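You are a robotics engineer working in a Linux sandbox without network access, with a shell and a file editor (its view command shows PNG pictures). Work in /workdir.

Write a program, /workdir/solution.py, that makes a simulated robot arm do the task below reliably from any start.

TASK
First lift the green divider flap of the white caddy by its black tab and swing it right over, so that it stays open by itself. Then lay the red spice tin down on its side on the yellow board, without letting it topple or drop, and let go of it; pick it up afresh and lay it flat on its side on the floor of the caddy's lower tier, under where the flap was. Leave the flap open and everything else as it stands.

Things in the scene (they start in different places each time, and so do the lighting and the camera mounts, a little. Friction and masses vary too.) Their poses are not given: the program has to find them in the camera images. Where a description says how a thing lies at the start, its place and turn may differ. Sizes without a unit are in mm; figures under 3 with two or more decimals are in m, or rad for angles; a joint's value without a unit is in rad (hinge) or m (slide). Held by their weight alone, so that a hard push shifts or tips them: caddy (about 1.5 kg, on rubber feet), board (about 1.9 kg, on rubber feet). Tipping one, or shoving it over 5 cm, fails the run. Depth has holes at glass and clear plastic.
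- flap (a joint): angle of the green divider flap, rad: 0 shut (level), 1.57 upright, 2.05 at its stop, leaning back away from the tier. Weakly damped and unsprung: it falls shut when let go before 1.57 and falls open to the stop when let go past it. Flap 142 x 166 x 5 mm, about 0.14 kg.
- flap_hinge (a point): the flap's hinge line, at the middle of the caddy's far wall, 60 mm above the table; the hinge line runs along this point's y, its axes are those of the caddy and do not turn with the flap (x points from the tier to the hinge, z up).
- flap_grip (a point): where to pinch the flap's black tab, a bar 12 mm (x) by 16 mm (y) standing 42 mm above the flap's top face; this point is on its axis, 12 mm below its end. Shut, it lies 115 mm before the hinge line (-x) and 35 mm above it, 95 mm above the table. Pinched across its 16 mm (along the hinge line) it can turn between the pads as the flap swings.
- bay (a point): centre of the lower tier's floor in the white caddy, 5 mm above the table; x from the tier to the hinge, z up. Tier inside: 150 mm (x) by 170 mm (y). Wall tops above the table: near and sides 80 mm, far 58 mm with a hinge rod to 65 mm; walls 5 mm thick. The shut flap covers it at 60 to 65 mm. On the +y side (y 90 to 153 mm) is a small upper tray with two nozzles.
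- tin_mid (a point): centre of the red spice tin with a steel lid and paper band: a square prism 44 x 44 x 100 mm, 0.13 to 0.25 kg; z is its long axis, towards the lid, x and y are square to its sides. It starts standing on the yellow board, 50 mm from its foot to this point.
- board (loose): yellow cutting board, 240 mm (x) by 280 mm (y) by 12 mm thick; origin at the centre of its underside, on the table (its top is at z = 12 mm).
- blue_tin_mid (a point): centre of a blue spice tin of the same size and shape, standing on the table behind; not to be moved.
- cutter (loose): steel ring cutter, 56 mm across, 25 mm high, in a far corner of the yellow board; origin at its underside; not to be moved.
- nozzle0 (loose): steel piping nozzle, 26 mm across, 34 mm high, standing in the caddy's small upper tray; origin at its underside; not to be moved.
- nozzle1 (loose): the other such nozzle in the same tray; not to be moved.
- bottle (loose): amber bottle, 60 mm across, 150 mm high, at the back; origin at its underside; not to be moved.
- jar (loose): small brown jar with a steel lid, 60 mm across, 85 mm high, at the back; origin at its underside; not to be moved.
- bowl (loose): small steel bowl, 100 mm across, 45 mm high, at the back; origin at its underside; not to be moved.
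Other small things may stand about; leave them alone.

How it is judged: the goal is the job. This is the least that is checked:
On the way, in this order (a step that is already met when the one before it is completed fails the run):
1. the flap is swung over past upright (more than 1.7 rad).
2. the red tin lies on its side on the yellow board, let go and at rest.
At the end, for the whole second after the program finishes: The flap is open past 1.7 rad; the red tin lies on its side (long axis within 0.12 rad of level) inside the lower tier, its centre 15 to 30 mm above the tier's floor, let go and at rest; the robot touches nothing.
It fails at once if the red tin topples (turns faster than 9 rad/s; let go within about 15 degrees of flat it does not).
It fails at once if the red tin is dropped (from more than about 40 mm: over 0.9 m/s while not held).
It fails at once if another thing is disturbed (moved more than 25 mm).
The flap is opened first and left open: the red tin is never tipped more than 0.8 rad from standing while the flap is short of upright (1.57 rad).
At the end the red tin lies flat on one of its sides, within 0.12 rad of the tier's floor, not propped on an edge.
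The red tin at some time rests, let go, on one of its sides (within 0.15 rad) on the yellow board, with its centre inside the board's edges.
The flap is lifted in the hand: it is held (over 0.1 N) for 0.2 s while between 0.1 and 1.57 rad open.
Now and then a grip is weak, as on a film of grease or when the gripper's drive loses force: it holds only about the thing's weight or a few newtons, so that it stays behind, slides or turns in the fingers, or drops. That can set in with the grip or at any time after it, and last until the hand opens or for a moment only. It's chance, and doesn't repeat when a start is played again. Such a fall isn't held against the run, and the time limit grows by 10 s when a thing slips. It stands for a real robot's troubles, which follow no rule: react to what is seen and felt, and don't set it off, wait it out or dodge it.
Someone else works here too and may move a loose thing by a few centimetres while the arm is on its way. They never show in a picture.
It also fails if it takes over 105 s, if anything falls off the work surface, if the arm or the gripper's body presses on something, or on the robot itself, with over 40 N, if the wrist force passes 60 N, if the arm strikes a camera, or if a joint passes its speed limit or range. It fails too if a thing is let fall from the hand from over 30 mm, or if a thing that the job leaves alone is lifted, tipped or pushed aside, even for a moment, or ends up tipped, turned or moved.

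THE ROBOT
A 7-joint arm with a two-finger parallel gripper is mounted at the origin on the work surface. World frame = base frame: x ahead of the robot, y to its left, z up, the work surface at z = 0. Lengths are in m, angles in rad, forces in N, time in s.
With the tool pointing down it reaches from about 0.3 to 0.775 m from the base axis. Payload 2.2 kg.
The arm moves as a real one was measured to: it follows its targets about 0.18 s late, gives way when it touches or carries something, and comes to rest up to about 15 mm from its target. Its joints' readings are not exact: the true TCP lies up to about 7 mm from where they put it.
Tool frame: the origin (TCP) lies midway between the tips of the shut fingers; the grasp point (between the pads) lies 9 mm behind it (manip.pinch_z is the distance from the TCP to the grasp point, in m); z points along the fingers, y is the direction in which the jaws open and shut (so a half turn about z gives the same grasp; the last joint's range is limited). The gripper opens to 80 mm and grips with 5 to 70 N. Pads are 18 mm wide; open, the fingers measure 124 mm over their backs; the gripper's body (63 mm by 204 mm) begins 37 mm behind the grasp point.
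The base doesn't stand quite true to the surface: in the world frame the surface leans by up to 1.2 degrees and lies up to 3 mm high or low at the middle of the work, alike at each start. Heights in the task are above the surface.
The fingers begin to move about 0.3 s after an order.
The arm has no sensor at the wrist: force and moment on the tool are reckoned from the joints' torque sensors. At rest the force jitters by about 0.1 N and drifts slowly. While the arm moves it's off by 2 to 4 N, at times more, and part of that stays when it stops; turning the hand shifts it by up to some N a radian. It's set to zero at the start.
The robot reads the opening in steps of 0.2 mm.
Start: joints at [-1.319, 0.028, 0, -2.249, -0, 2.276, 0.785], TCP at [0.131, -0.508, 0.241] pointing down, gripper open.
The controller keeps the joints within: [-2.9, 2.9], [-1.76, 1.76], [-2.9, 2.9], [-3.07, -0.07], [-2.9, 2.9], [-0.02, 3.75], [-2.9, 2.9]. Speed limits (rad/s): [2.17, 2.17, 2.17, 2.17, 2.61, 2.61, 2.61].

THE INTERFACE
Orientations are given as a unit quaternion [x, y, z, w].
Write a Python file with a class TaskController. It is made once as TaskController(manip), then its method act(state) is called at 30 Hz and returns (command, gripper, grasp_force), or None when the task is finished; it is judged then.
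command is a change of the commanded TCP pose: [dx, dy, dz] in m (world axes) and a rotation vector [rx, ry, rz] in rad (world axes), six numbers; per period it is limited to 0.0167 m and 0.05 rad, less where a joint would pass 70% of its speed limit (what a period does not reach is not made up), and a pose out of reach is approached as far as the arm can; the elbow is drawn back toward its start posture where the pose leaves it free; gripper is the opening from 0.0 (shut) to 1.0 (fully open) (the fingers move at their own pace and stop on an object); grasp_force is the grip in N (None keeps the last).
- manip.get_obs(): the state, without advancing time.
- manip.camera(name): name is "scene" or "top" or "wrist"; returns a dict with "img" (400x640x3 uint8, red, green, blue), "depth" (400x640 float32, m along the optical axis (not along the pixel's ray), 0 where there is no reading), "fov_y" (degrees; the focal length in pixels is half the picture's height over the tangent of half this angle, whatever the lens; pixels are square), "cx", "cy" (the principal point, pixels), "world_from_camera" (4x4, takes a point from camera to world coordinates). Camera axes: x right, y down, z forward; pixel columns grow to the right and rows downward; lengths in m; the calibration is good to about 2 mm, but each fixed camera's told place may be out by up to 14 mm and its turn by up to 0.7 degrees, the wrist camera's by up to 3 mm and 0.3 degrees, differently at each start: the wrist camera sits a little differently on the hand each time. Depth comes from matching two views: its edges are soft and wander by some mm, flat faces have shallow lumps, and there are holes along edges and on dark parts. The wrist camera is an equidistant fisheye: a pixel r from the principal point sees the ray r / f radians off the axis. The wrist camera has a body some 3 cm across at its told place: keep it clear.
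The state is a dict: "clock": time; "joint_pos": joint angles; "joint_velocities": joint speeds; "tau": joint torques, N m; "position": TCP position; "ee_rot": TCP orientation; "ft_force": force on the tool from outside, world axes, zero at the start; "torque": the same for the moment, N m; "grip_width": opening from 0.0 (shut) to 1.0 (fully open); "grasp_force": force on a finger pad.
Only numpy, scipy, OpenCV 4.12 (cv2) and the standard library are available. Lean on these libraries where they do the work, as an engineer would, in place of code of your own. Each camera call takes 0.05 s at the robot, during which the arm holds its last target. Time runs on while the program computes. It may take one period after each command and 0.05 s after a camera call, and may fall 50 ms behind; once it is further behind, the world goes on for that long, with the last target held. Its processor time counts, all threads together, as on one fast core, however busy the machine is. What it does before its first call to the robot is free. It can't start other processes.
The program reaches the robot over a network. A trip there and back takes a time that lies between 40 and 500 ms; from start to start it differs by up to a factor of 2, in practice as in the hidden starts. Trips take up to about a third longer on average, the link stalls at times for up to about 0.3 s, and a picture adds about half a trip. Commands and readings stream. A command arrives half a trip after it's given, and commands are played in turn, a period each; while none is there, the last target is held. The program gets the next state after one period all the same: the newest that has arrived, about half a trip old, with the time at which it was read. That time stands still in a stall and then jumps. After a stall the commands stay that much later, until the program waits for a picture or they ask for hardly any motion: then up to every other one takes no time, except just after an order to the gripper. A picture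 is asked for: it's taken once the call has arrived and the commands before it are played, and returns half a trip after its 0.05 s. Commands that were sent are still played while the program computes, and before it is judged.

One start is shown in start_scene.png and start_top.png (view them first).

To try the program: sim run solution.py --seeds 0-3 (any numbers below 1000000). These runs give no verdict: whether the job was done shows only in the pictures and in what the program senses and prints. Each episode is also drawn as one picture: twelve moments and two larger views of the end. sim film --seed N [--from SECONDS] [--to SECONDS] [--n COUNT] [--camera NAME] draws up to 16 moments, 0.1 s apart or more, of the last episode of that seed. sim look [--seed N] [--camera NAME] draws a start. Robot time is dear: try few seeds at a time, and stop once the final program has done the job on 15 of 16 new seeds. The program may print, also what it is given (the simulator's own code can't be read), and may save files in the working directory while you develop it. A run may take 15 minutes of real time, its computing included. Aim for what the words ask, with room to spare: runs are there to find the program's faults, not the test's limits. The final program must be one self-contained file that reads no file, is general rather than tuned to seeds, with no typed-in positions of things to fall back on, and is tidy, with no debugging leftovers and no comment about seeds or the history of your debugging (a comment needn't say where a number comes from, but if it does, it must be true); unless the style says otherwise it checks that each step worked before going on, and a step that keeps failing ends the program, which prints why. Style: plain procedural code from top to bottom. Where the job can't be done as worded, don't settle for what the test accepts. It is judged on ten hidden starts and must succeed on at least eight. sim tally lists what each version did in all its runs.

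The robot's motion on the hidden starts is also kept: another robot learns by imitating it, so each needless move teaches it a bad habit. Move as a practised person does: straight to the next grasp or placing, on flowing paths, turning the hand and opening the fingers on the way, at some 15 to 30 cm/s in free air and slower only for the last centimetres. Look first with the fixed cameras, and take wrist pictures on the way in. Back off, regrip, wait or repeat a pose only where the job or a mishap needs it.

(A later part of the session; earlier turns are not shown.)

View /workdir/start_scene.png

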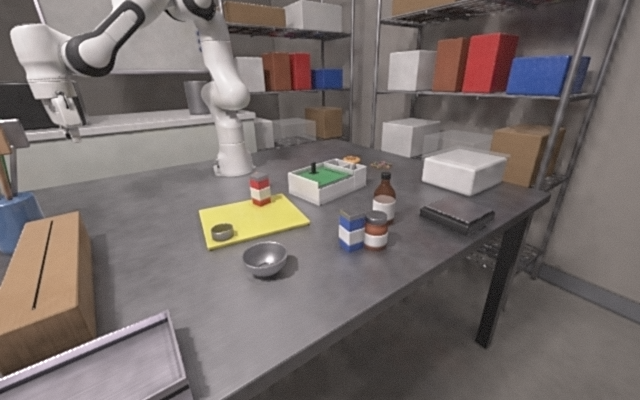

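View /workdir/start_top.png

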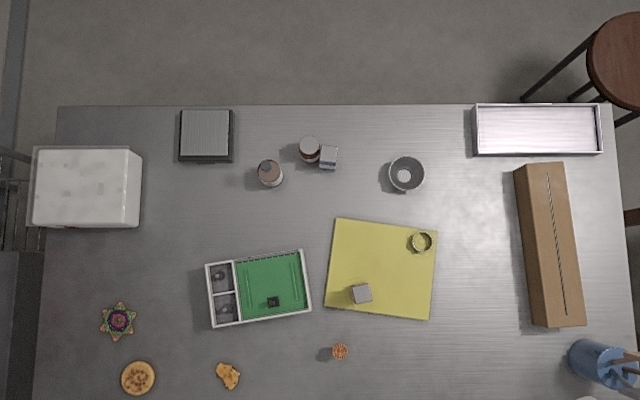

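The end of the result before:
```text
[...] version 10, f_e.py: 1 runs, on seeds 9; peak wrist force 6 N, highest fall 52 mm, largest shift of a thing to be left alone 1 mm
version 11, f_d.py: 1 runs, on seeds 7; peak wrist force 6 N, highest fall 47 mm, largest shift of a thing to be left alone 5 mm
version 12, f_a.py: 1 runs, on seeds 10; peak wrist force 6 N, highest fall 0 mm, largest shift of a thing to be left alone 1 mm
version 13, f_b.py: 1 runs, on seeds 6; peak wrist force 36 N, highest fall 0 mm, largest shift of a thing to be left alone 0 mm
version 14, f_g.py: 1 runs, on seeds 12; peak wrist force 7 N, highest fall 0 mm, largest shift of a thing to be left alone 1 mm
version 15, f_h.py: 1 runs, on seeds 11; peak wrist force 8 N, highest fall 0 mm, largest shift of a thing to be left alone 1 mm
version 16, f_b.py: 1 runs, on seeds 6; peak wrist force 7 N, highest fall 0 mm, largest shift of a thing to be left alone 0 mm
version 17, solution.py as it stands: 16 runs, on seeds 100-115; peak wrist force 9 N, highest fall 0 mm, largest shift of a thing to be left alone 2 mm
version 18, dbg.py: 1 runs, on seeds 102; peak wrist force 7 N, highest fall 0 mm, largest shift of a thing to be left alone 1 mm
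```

```bash
cd /workdir && sed -n 350,600p solution.py
```

```bash
cd /workdir && sed -n 600,800p solution.py; cat ed.py off.py; sim tally | head -20
```

```text


def rectangle(points):
    centre, _, angle = cv2.minAreaRect(points[:, :2].astype(np.float32))
    return np.array(centre), np.radians(angle)


def survey(robot):
    """Rough places of the caddy and the tin, and a first obstacle map, from the top camera."""
    view = look_fixed(robot, "top")
    points, height = view.points, view.points[:, 2]
    flap = points[view.green & (np.abs(height - 0.065) < 0.012)]
    board = points[view.yellow & (np.abs(height - BOARD_TOP) < 0.008)]
    if len(flap) < 300 or len(board) < 1000:
        raise GiveUp("the top camera does not show the shut flap and the board")
    centre, yaw = rectangle(flap[blobs(flap)[0]])
    offset = points[:, :2] - centre
    tab = (np.linalg.norm(offset, axis=1) < 0.058) & ~view.green & (view.dark | (height > 0.08))
    if not tab.any():
        raise GiveUp("the top camera does not show the flap's tab")
    to_hinge = -np.median(offset[tab], axis=0)
    yaw = max(yaw + np.arange(4) * np.pi / 2, key=lambda a: to_hinge @ (np.cos(a), np.sin(a)))
    caddy = pose((*centre, 0), yaw)

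    outline = cv2.convexHull(board[blobs(board)[0], :2].astype(np.float32))
    lid = points[np.abs(height - BOARD_TOP - 2 * TIN_HALF[2]) < 0.008]
    lid = lid[(np.abs(lid[:, :2] - outline.mean(0)) < 0.25).all(1)]
    lids = [lid[k] for k in blobs(lid) if len(k) > 60]
    lids = [k for k in lids if cv2.pointPolygonTest(outline, tuple(k[:, :2].mean(0)), True) > -0.01]
    if not lids:
        raise GiveUp("the top camera shows no tin standing on the board")
    centre, yaw = rectangle(lids[0])
    world = SimpleNamespace(
        caddy=caddy, tin=pose((*centre, BOARD_TOP + TIN_HALF[2]), yaw), flap_open=False,
        tin_has_rested=False, heights=np.zeros(MAP_SHAPE, np.float32),
        yellow=np.zeros(MAP_SHAPE, np.uint8))
    update_map(world, view, np.linalg.norm(points[:, :2] - centre, axis=1) < 0.055)
    return world


def wall_distance(xy):
    """Distance of points in the caddy frame from the nearest tall wall's centre line."""
    xy = xy[..., None, :2]
    return np.linalg.norm(xy - np.clip(xy, WALLS[:, :2], WALLS[:, 2:]), axis=-1).min(-1)


def find_caddy(view, guess):
    """Fit the caddy's walls to the wall tops in a wrist picture; None if they do not match."""
    points = into(guess, view.points[~view.green & (np.abs(view.points[:, 2] - WALL_TOP) < 0.0035)])
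    points = thinned(points[(np.abs(points[:, :2] - (0, 0.034)) < (0.14, 0.18)).all(1)], 300)
    if len(points) < 60:
        return None
    shifts = lattice(*[np.linspace(-0.048, 0.048, 13)] * 2, [0.0])
    misfit = np.minimum(wall_distance(thinned(points, 50) - shifts[:, None]), 0.012).mean(1)
    fit = np.array([*shifts[(misfit + 0.01 * np.linalg.norm(shifts, axis=1)).argmin(), :2], 0])

    def residuals(f):
        return np.r_[wall_distance(into(pose((*f[:2], 0), f[2]), points)), 0.05 * f[:2]]

    for scale in (0.006, 0.002):
        fit = least_squares(residuals, fit, loss="cauchy", f_scale=scale, x_scale=(1, 1, 10),
                            ftol=1e-3, max_nfev=12).x
    return guess @ pose((*fit[:2], 0), fit[2]) if np.mean(residuals(fit) < 0.004) > 0.55 else None


def find_tab(view, caddy):
    """The tab's pinch point, from its end face; None if the shut flap's tab is not there."""
    points = into(caddy, view.points) - HINGE - TAB
    end = points[(np.abs(points - (0, 0, 0.012)) < (0.02, 0.02, 0.004)).all(1)]
    if len(end) < 20:
        return None
    return HINGE + TAB + (*np.percentile(end[:, :2], (5, 95), axis=0).mean(0), 0)


def flap_angle(view, caddy):
    """How far the flap is open; None if it is out of sight."""
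    x, y, z = (into(caddy, view.points[view.green]) - HINGE).T
    on = (np.abs(y) < 0.09) & (np.hypot(x, z) > 0.03) & (np.hypot(x, z) < 0.16) & (z > -0.01)
    return np.median(np.arctan2(z[on], -x[on])) if on.sum() > 80 else None


def tin_distance(tin, points):
    """Signed distance of points from the surface of a tin."""
    over = np.abs(into(tin, points)) - TIN_HALF
    return np.linalg.norm(np.maximum(over, 0), axis=1) + np.minimum(over.max(1), 0)


def tin_misfit(tin, points):
    return np.minimum(np.abs(tin_distance(tin, points)), 0.008).mean()


def tin_around(rotation, points, camera):
    """A tin of given rotation, centred on the points or, if part is hidden, at their near side."""
    low, high = np.percentile(points @ rotation, (0.5, 99.5), axis=0)
    middle = (low + high) / 2
    anchored = np.where(camera[:3, 3] @ rotation > middle, high - TIN_HALF, low + TIN_HALF)
    return rigid(rotation, rotation @ np.where(high - low > 2 * TIN_HALF - 0.005, middle, anchored))


def refine_tin(tin, points, freedoms):
    """Least-squares fit of a tin to points, changing only the given parts of its pose."""
    def changed(values):
        change = np.zeros(6)
        change[freedoms] = values
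        return moved(tin, change * (1, 1, 1, 20, 20, 20))

    fit = least_squares(lambda f: np.r_[tin_distance(changed(f), points), 0.3 * f],
                        np.zeros(len(freedoms)), loss="soft_l1", f_scale=0.001, x_scale=0.003,
                        ftol=1e-3, max_nfev=12)
    return changed(fit.x)


def fit_tin(points, camera):
    """Pose of a free tin: standing, lying flat or, failing those, propped up at any angle."""
    points = thinned(points, 300)
    tall = np.percentile(points[:, 2], 98) > 0.08
    turns = [pose(yaw=a, pitch=0 if tall else np.pi / 2)[:3, :3]
             for a in np.linspace(0, np.pi / 2 if tall else np.pi, 15, endpoint=False)]
    tin = min((tin_around(r, points, camera) for r in turns), key=lambda t: tin_misfit(t, points))
    tin = refine_tin(tin, points, [0, 1, 2, 5])
    if tin_misfit(tin, points) < 0.0012:
        return tin
    axis = np.linalg.svd(points - points.mean(0), full_matrices=False)[2][0]
    along = pose(yaw=np.arctan2(axis[1], axis[0]), pitch=np.arccos(axis[2]))
    turns = [(along @ pose(pitch=p) @ pose(yaw=a))[:3, :3]
             for p in (-0.3, 0, 0.3) for a in np.linspace(0, np.pi / 2, 6, endpoint=False)]
    loose = min((tin_around(r, points, camera) for r in turns), key=lambda t: tin_misfit(t, points))
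    fits = [refine_tin(start, points, list(range(6))) for start in (tin, loose)]
    return min(fits, key=lambda t: tin_misfit(t, points))


def find_tin(view, world, radius, tolerance=0.0015):
    """The red tin nearest to where it is expected; None if there is none.

    Seen from above it hardly shows its colour, so a tin standing on the board counts as red.
    """
    expected, height = world.tin[:2, 3], view.points[:, 2]
    use = ((np.linalg.norm(view.points[:, :2] - expected, axis=1) < radius) & ~view.green
           & (height > 0.040) & (height < 0.17))
    points, red = view.points[use], view.red[use]
    local = into(world.caddy, points)
    at_caddy = (np.abs(local[:, :2] - (0.003, 0.034)) < (0.094, 0.134)).all(1) & (local[:, 2] < 0.094)
    in_bay = (np.abs(local[:, :2] + (0.002, 0)) < (0.067, 0.079)).all(1)
    points, red = points[in_bay | ~at_caddy], red[in_bay | ~at_caddy]
    groups = [k for k in blobs(points) if len(k) > 80]
    for k in sorted(groups, key=lambda k: np.linalg.norm(points[k, :2].mean(0) - expected))[:5]:
        stands_on_board = abs(np.percentile(points[k, 2], 98) - BOARD_TOP - 2 * TIN_HALF[2]) < 0.005
        if red[k].sum() < 15 and not stands_on_board:
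            continue
        tin = fit_tin(points[k], view.camera)
        size = np.ptp(np.percentile(into(tin, points[k]), (1, 99), axis=0), axis=0)
        right_size = np.median(size) > 0.03 and (size < 2 * TIN_HALF + 0.012).all()
        above_table = apply(tin, TIN_POINTS)[:, 2].min() > -2 * tolerance
        if right_size and above_table and tin_misfit(tin, points[k]) < tolerance:
            return tin
    return None


def seen_through(tin, camera, points):
    """How many of the points could not be seen from `camera` if the tin were there."""
    start = into(tin, camera)
    rays = into(tin, points) - start
    crossings = (np.multiply.outer((-1, 1), TIN_HALF - 0.004)[:, None] - start) / (rays + 1e-12)
    enter, leave = crossings.min(0).max(1), crossings.max(0).min(1)
    return np.sum((enter < leave) & (leave < 1))


def find_held_tin(view, held):
    """The tin's pose in the tool frame, where it may have swung or slid; `held` if not made out."""
    points = into(view.hand, view.points[::13])
    near = ((np.abs(points[:, 1]) < 0.018) & (np.linalg.norm(points, axis=1) < 0.095)
            & (view.points[::13, 2] > view.hand[2, 3] - 0.05) & ~view.green[::13])
    if near.sum() < 20:
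        return held
    camera, down = into(view.hand, view.camera[:3, 3]), -view.hand[2, :3]
    on_tin, beyond = thinned(points[near], 200), points[~near][::3]
    pivot = pose((0, 0, -PINCH_Z))

    def misfit(tin):
        """Low if the tin fits the points, hides nothing seen, is between the pads and swung little."""
        return (tin_misfit(tin, on_tin) + 0.015 * seen_through(tin, camera, beyond) / near.sum()
                + 0.3 * max(0, tin_distance(tin, pivot[None, :3, 3])[0] - 0.004)
                + 0.0003 * gap(tin, held)[1])

    best = refine_tin(held, on_tin, [0, 2, 4])
    if misfit(best) < 0.0007:
        return best
    guesses = [pose(slide * down) @ pivot @ pose(pitch=swing) @ np.linalg.inv(pivot) @ held
               for swing in np.linspace(-1.8, 1.8, 19) for slide in (0, 0.008, 0.016)]
    fits = [refine_tin(guess, on_tin, [0, 2, 4]) for guess in sorted(guesses, key=misfit)[:3]]
    best = min([best, *fits], key=misfit)
    return best if misfit(best) < 0.004 else held


def is_slanted(held):
    """True if the fingers are not square to the long axis of the tin they hold."""
    return abs(held[2, 2]) > 0.3


def lies_flat(tin, surface):
    return (abs(tin[2, 2]) < 0.08 and np.abs(tin[2, :2]).max() > np.cos(0.1)
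            and abs(tin[2, 3] - TIN_HALF[0] - surface) < 0.004)


def lies_in_bay(world):
    inside = np.abs(into(world.caddy, world.tin[:3, 3])[:2]) < 0.07
    return bool(inside.all()) and lies_flat(world.tin, BAY_FLOOR)


def look_for_tin(robot, world, radius):
    """Record where a new wrist picture shows the tin, and what is around it. False if unseen."""
    view = look_wrist(robot)
    tin = find_tin(view, world, radius)
    if tin is None:
        return False
    world.tin = tin
    world.tin_has_rested |= lies_flat(tin, BOARD_TOP) and not lies_in_bay(world)
    update_map(world, view, tin_distance(tin, view.points) < 0.015)
    return True


# ========================================= Moving =========================================

def measured_in_world(robot):
    return rigid(Rotation.from_quat(robot.state["ee_rot"]).as_matrix(), robot.state["position"])


def measured(robot):
    return np.linalg.inv(robot.table) @ measured_in_world(robot)


def wanted(robot):
    return np.linalg.inv(robot.table) @ robot.target


def opening(robot):
    return robot.state["grip_width"] * FULL_OPENING


def fresh(robot):
    """False while the link stalls and the state is the same as a period ago."""
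    return robot.state["clock"] != robot.previous["clock"]


def tick(robot, trim=True):
    """Send one command. In slow, free motion, `trim` works off the arm's standing error."""
    robot.recent.append(robot.target)
    robot.forces.append(robot.state["ft_force"])
    recent, actual = np.array(robot.recent), measured_in_world(robot)
    lately = gap(recent[0], robot.target)
    if (lately > (0.07, 0.15)).any():
```

```text
    if (lately > (0.07, 0.15)).any():
        robot.offset *= 0.96                # the standing error changes with the direction of travel
    elif trim and fresh(robot):
        # The arm runs late, so it is compared with the nearest recent target.
        nearest = recent[np.linalg.norm(recent[:, :3, 3] - actual[:3, 3], axis=1).argmin()]
        stuck = lately[0] < 0.003 and np.abs(actual[:3, 3] - robot.previous["position"]).max() < 2e-4
        robot.offset += (0.08 if stuck else 0.035) * np.clip(difference(nearest, actual), -0.03, 0.03)
        # More than the arm's usual error means that a command was cut short: correct the tally.
        excess = robot.offset - np.clip(robot.offset, -USUAL_ERROR, USUAL_ERROR)
        robot.offset, robot.sent = robot.offset - excess, moved(robot.sent, -excess)
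    robot.previous = robot.state
    command = difference(moved(robot.target, robot.lead + robot.offset), robot.sent)
    command /= max(1, np.linalg.norm(command[:3]) / 0.016, np.linalg.norm(command[3:]) / 0.048)
    robot.sent = moved(robot.sent, command)
    yield command, robot.opening / FULL_OPENING, robot.force


def bumped(robot):
    return np.linalg.norm(np.mean(list(robot.forces)[-2:], 0) - np.median(robot.forces, 0)) > BUMP


def lost_tin(robot):
    return abs(opening(robot) - 2 * TIN_HALF[0]) > 0.005


def friction_leads(robot, joints):
    """How far each pose of a joint path must be overshot to take up the joints' slack."""
    slack = [robot.slack]
    for step in np.diff(joints, axis=0):
        slack.append(np.clip(slack[-1] + 2 * step, -SLACK, SLACK))
    robot.slack = slack[-1]
    pairs = zip(link_frames(joints + slack)[:, 7], link_frames(joints)[:, 7])
    return np.array([robot.lead] + [difference(*pair) for pair in pairs][1:])


def glide(robot, stops, alarm=None, trim=True):
    """Flow through (pose, speed) stops, rounding the corners. False if `alarm` cuts it short.

    After a bump the target is eased back to where the arm was, so that it stops pushing.
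    """
    path, times = [wanted(robot)], []
    for goal, speed in stops:
        distance, angle = gap(goal, path[-1])
        duration = max(distance / speed, angle / TURN_SPEED, 1e-3)
        steps = int(np.ceil(duration * RATE / 3))
        path += list(between(path[-1], goal, steps))
        times += [duration / steps] * steps
    path = robot.table @ np.array(path)
    joints = predict_joints(robot.state["joint_pos"], path[None, [0, 0, *range(len(path))]], 3)[0, 2:]
    times = np.maximum(times, (np.abs(np.diff(joints, axis=0)) / JOINT_SPEED).max(1))
    clock = np.r_[0, np.cumsum(times)]
    quats = Rotation.from_matrix(path[:, :3, :3]).as_quat()
    quats[1:] *= np.cumprod(np.sign((quats[1:] * quats[:-1]).sum(1)))[:, None]
    columns = np.c_[path[:, :3, 3], quats, friction_leads(robot, joints)].T
    periods = np.arange(-4, clock[-1] * RATE + 6) / RATE
    samples = convolve1d([np.interp(periods, clock, column) for column in columns],
                         np.hanning(13) / np.hanning(13).sum(), mode="nearest")
    for sample in samples.T:
        if alarm and alarm(robot):
            if bumped(robot):
                yield from ease_off(robot)
            return False
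        robot.target = rigid(Rotation.from_quat(sample[3:7]).as_matrix(), sample[:3])
        robot.lead = sample[7:]
        yield from tick(robot, trim)
    return True


def ease_off(robot):
    yield from glide(robot, [(measured(robot), FAST)], trim=False)


def close_in(robot, hand, standoff, depth_tolerance):
    """Slide the open fingers along their axis onto `hand`. False on a bump or if they stay far off."""
    stops = [(backed_off(hand, standoff), NEAR), (backed_off(hand, 0.014), NEAR), (hand, SLOW)]
    if not (yield from glide(robot, stops, bumped)):
        return False
    for _ in range(3 * RATE):
        if bumped(robot):
            break
        error = np.abs(into(hand, measured(robot)[:3, 3]))
        if (error < (0.006, 0.005, depth_tolerance)).all() and gap(hand, measured(robot))[1] < 0.04:
            return True
        yield from tick(robot)
    yield from ease_off(robot)
    return False


def travel(robot, world, goal, first=(), held=None):
    """Go to `goal` by way of the stops in `first`, arching over what is in between."""
    path = between(first[-1][0] if first else wanted(robot), goal, 20)
    points = HAND_POINTS if held is None else np.vstack([HAND_POINTS, apply(held, TIN_POINTS)])
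    heights = widened(obstacles(world, with_tin=held is None), 0.02)
    lift = np.r_[0, np.maximum(0, 0.025 - clearance(apply(path, points), heights))]
    lift[-1] = 0
    for _ in range(200):
        lift[1:-1] = np.maximum(lift[1:-1], (lift[:-2] + lift[2:]) / 2)
    stops = [*first, *((raised(hand, up), FAST) for hand, up in zip(path, lift[1:]))]
    return (yield from glide(robot, stops, None if held is None else lost_tin))


def grip(robot, width, force):
    """Shut the fingers, again if they squeeze too weakly. True if they hold something of that width."""
    for _ in range(2):
        robot.opening, robot.force = 0.0, force
        before, touching = opening(robot), 0
        for _ in range(2 * RATE):
            yield from tick(robot, trim=opening(robot) > width + 0.015)
            touching += fresh(robot) and opening(robot) < min(width + 0.004, before - 0.002)
            if touching > 12 or (touching > 1 and robot.state["grasp_force"] > 0.8 * force):
                break
        if abs(opening(robot) - width) > 0.004:
            return False
        if robot.state["grasp_force"] > 0.8 * force:
            return True
        print("the grip is weak")
        yield from let_go(robot, width + 0.012)
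    return False


def let_go(robot, width):
    """Open the fingers to `width` and wait until they have come away."""
    free = min(opening(robot) + 0.006, width - 0.002)
    robot.opening = width
    for _ in range(2 * RATE):
        if opening(robot) > free:
            return
        yield from tick(robot, trim=False)
    raise GiveUp("the fingers do not open")


def touch_down(robot, goal):
    """Lower the held tin until it rests with the hand at `goal`. False if it slips or snags."""
    drop = wanted(robot)[2, 3] - goal[2, 3]
    stops = [(raised(goal, 0.85 * drop), NEAR), (raised(goal, 0.015), NEAR), (raised(goal, -0.002), 0.05)]
    if not (yield from glide(robot, stops, lambda r: lost_tin(r) or bumped(r))):
        return False
    for period in range(2 * RATE):
        if lost_tin(robot) or bumped(robot) or measured(robot)[2, 3] < goal[2, 3] + 0.0025:
            break
        if period > 12:
            robot.target = raised(robot.target, -0.0003)
        yield from tick(robot, trim=False)
    if lost_tin(robot) or measured(robot)[2, 3] > goal[2, 3] + 0.006:
        yield from ease_off(robot)
        return False
    robot.target = raised(robot.target, 0.002)
    return True


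# ======================================== Planning ========================================

def effort(robot, heights, routes):
    """Cost of each route (up to four hand poses): joint travel, strain and nearness to things.

    Routes that leave the arm's range, or run into something after their first pose, cost inf.
    """
    start = wanted(robot)
    paths = np.array([np.concatenate(list(map(between, [start, *route], route, (12, 4, 10, 8))))
                      for route in routes])
    joints = predict_joints(robot.state["joint_pos"], robot.table @ paths, 4)
    travelled = np.linalg.norm(np.diff(joints, axis=1), axis=2).sum(1)
    beyond = np.maximum(EASY_LOW - joints, joints - EASY_HIGH)[:, 5:].max((1, 2))
    paths, joints = paths[:, 11:], joints[:, 11:]
    frames = np.linalg.inv(robot.table) @ link_frames(joints.reshape(-1, 7))
    missed = np.abs(frames[:, 7, :3, 3].reshape(len(paths), -1, 3) - paths[..., :3, 3]).max((1, 2))
    balls = np.concatenate([apply(frames[:, link], np.array([at])) for link, at in ARM_BALLS], 1)
    arm_room = clearance(balls.reshape(len(paths), -1, 3), widened(heights, BALL_RADIUS)) - BALL_RADIUS
    hand = apply(paths, HAND_POINTS).reshape(len(paths), -1, 3)
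    room = np.minimum(arm_room, clearance(hand, widened(heights, 0.025)))
    tight = clearance(hand, widened(heights, 0.012)) < 0.004
    cost = travelled + 10 * np.maximum(0, beyond + 0.2) + 3 * np.clip(1 - room / 0.02, 0, 2) + 15 * tight
    possible = ((beyond < 0.15) & (missed < 0.02) & (arm_room > -0.01)
                & (clearance(hand, widened(heights, 0.005)) > -0.001))
    return np.where(possible, cost, np.inf)


def plan_swing(robot, world, tab):
    """Hand poses that swing the flap as far over as the arm reaches well, and one to leave by.

    The hand leans with the flap so that the flap's edge stays clear of the gripper's body.
    """
    def hand_at(angle, tilt):
        point = apply(pose(tab - TAB, 0, angle), TAB[None] + (0, 0, 0.002))[0]
        return world.caddy @ hand_pose(point, 0, tilt)

    def way_out(angle, tilt):
        return backed_off(hand_at(angle, tilt), 0.065) @ pose(pitch=tilt / 2)

    ends = [(1.95, 0.5), (1.9, 0.42), (1.85, 0.33), (1.8, 0.24), (1.76, 0.15), (1.73, 0.07), (1.72, 0)]
    cost = effort(robot, world.heights, [[hand_at(*end), way_out(*end)] for end in ends])
    cost += 25 * (ends[0][0] - np.array(ends)[:, 0])
    if not np.isfinite(cost.min()):
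        raise GiveUp("the flap cannot be swung over within the arm's reach")
    angle, tilt = ends[cost.argmin()]
    return [hand_at(angle * s, tilt * s ** 2) for s in np.linspace(0, 1, 25)], way_out(angle, tilt)


def lying(place, yaw):
    """A tin frame lying on the board at `place`, with x up."""
    return pose((*place, BOARD_TOP + TIN_HALF[0]), yaw, -np.pi / 2)
s=open('solution.py').read()
def rep(a,b):
    global s
    assert s.count(a)==1,(s.count(a),a); s=s.replace(a,b)
def repdef(name,new):
    global s
    i=s.index('\ndef %s('%name)+1; j=s.index('\n\n\n',i)
    s=s[:i]+new.strip('\n')+s[j:] if new else s[:i]+s[j+3:]
def save(): open('solution.py','w').write(s); open('dbg.py','w').write(s+open('dbg_tail.py').read())
import pickle,glob,time,numpy as np,cv2
from types import SimpleNamespace as NS
import solution as S
np.set_printoptions(precision=4,suppress=True,linewidth=200)
def mk(d):
    st=d['st']; T=S.rigid(S.Rotation.from_quat(st['ee_rot']).as_matrix(),st['position'])
    return NS(manip=NS(camera=lambda n:d[n],get_obs=lambda:st),state=st,table=np.eye(4),mount_error=np.eye(4),target=T)
def goto(rb,T):
    p=S.between(S.wanted(rb),T,30); q=S.predict_joints(rb.state['joint_pos'],np.concatenate([p,p[[-1]*5]])[None],3)[0,-1]
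    rb.state=dict(rb.state,joint_pos=q); rb.target=T; return q.round(2)
def plan(rb,w,v=True):
    out=[]
    goto(rb,w.caddy@S.hand_pose(S.HINGE+S.TAB+(0,0,.075),0,0))
    t=time.time(); arc,o=S.plan_swing(rb,w,S.HINGE+S.TAB); out.append(('swing',S.hand_tilt(arc[-1]).round(2),goto(rb,arc[-1]),time.time()-t)); goto(rb,o); w.flap_open=True
    t=time.time(); h,l,f=S.plan_grasp(rb,w); t=time.time()-t; goto(rb,l); out.append(('grasp',np.round([S.hand_heading(h),S.hand_tilt(h)*np.sign(-h[2,0])],2),goto(rb,h),t))
    held=np.linalg.inv(h)@f; t=time.time(); sp=S.plan_laying(rb,w,held); t=time.time()-t; g=sp@np.linalg.inv(held); goto(rb,S.hover_over_board(g))
    out.append(('lay',sp[:2,3],np.round([S.hand_heading(g),S.hand_tilt(g)*np.sign(-g[2,0])],2),goto(rb,g),t))
    w.tin=sp; h,l,f=S.plan_grasp(rb,w); out.append(('regrasp',S.hand_heading(h).round(2),goto(rb,h)))
    if v:
        for o in out: print('   ',*o)
    return out
if __name__=='__main__':
  ims=[]
  for f in sorted(glob.glob('data/start*')):
    d=pickle.load(open(f,'rb')); rb=mk(d); t=time.time(); w=S.survey(rb); t1=time.time(); S.calibrate_wrist(rb)
    print(f,w.caddy[:2,3],S.heading(w.caddy).round(2),w.tin[:2,3],S.heading(w.tin).round(2),'%.3f %.3f'%(t1-t,time.time()-t1),(rb.tool_from_camera[:3,3]-[0.06975732,0.01084009,-0.09198478])*1000)
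    try: plan(rb,w)
    except S.GiveUp as e: print(e,rb.state["joint_pos"],w.tin[:3,3])
    im=cv2.applyColorMap(np.clip(S.obstacles(w,True)/.2*255,0,255).astype(np.uint8),cv2.COLORMAP_TURBO); im[S.room_on_board(w)>.01,2]=200; ims.append(cv2.resize(im[::-1,::-1],None,fx=2,fy=2,interpolation=0))
  cv2.imwrite('pics/d.png',np.vstack([np.hstack(ims[i:i+2]) for i in(0,2,4)]))
versions 1-6: 22 runs
version 7, f_b.py: 1 runs, on seeds 6; peak wrist force 7 N, highest fall 0 mm, largest shift of a thing to be left alone 0 mm
version 8, f_c.py: 1 runs, on seeds 8; peak wrist force 6 N, highest fall 30 mm, largest shift of a thing to be left alone 1 mm
version 9, f_d.py: 1 runs, on seeds 7; peak wrist force 6 N, highest fall 66 mm, largest shift of a thing to be left alone 0 mm
version 10, f_e.py: 1 runs, on seeds 9; peak wrist force 6 N, highest fall 52 mm, largest shift of a thing to be left alone 1 mm
version 11, f_d.py: 1 runs, on seeds 7; peak wrist force 6 N, highest fall 47 mm, largest shift of a thing to be left alone 5 mm
version 12, f_a.py: 1 runs, on seeds 10; peak wrist force 6 N, highest fall 0 mm, largest shift of a thing to be left alone 1 mm
version 13, f_b.py: 1 runs, on seeds 6; peak wrist force 36 N, highest fall 0 mm, largest shift of a thing to be left alone 0 mm
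version 14, f_g.py: 1 runs, on seeds 12; peak wrist force 7 N, highest fall 0 mm, largest shift of a thing to be left alone 1 mm
version 15, f_h.py: 1 runs, on seeds 11; peak wrist force 8 N, highest fall 0 mm, largest shift of a thing to be left alone 1 mm
version 16, f_b.py: 1 runs, on seeds 6; peak wrist force 7 N, highest fall 0 mm, largest shift of a thing to be left alone 0 mm
version 17, solution.py as it stands: 16 runs, on seeds 100-115; peak wrist force 9 N, highest fall 0 mm, largest shift of a thing to be left alone 2 mm
version 18, dbg.py: 1 runs, on seeds 102; peak wrist force 7 N, highest fall 0 mm, largest shift of a thing to be left alone 1 mm
```

```bash
cd /workdir && sed -n 800,836p solution.py; python3 -m py_compile solution.py && echo ok; grep -nE "seed|debug|open\(|pickle|TODO" solution.py; wc -l solution.py
```

```text
    return pose((*place, BOARD_TOP + TIN_HALF[0]), yaw, -np.pi / 2)


def hover_over_board(goal):
    """The hand pose above `goal` at which the tin would clear the board even if it swung down."""
    return raised(goal, max(0.03, BOARD_TOP + 0.095 - goal[2, 3]))


def plan_grasp(robot, world):
    """The best grasp of the tin: the hand's pose, the pose to look from, and the tin's frame.

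    A lying tin is taken square-on at its middle, with the pad tips only. A standing one is taken
    near its top on a slant, so that the hand ends on the opposite slant when the tin is laid down.
    In the tin's frame, x leaves the side that faces the hand, which will be uppermost.
    """
    tin = world.tin if world.tin[2, 2] >= 0 else world.tin @ pose(pitch=np.pi)
    standing = tin[2, 2] > 0.6
    if standing:        # holds: grasp point in the tin's frame, slant, penalty
        holds = [((0.005, 0, 0.028), np.pi / 4 + more, 2 * abs(more)) for more in (0, -0.13, 0.13)]
        standoff = 0.085
    else:
        x = TIN_HALF[0] - SHALLOW + PINCH_Z
        holds = [((x + out, 0, along), np.pi / 2, 500 * out + 100 * abs(along))
                 for out in (0, 0.005) for along in (0, -0.02, 0.02)]
        standoff = 0.06
    options, cost = [], []
    for side, flip, (point, slant, penalty) in product(range(4), (0, np.pi), holds):
        frame = tin @ pose(yaw=side * np.pi / 2)
        hand = frame @ hand_pose(point, 0, slant) @ pose(yaw=flip)
        if hand_tilt(hand) < 1.05:
            options.append((hand, backed_off(hand, standoff), frame))
            cost.append(penalty + (3 if standing and flip else 0))     # would end with the camera low
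    heights = obstacles(world, with_tin=False)
    reach = effort(robot, heights, [(lookout, hand) for hand, lookout, _ in options]) + cost
    if not np.isfinite(reach.min()):
        raise GiveUp("there is no room to grasp the tin")
    if not standing:
ok
1083 solution.py
```

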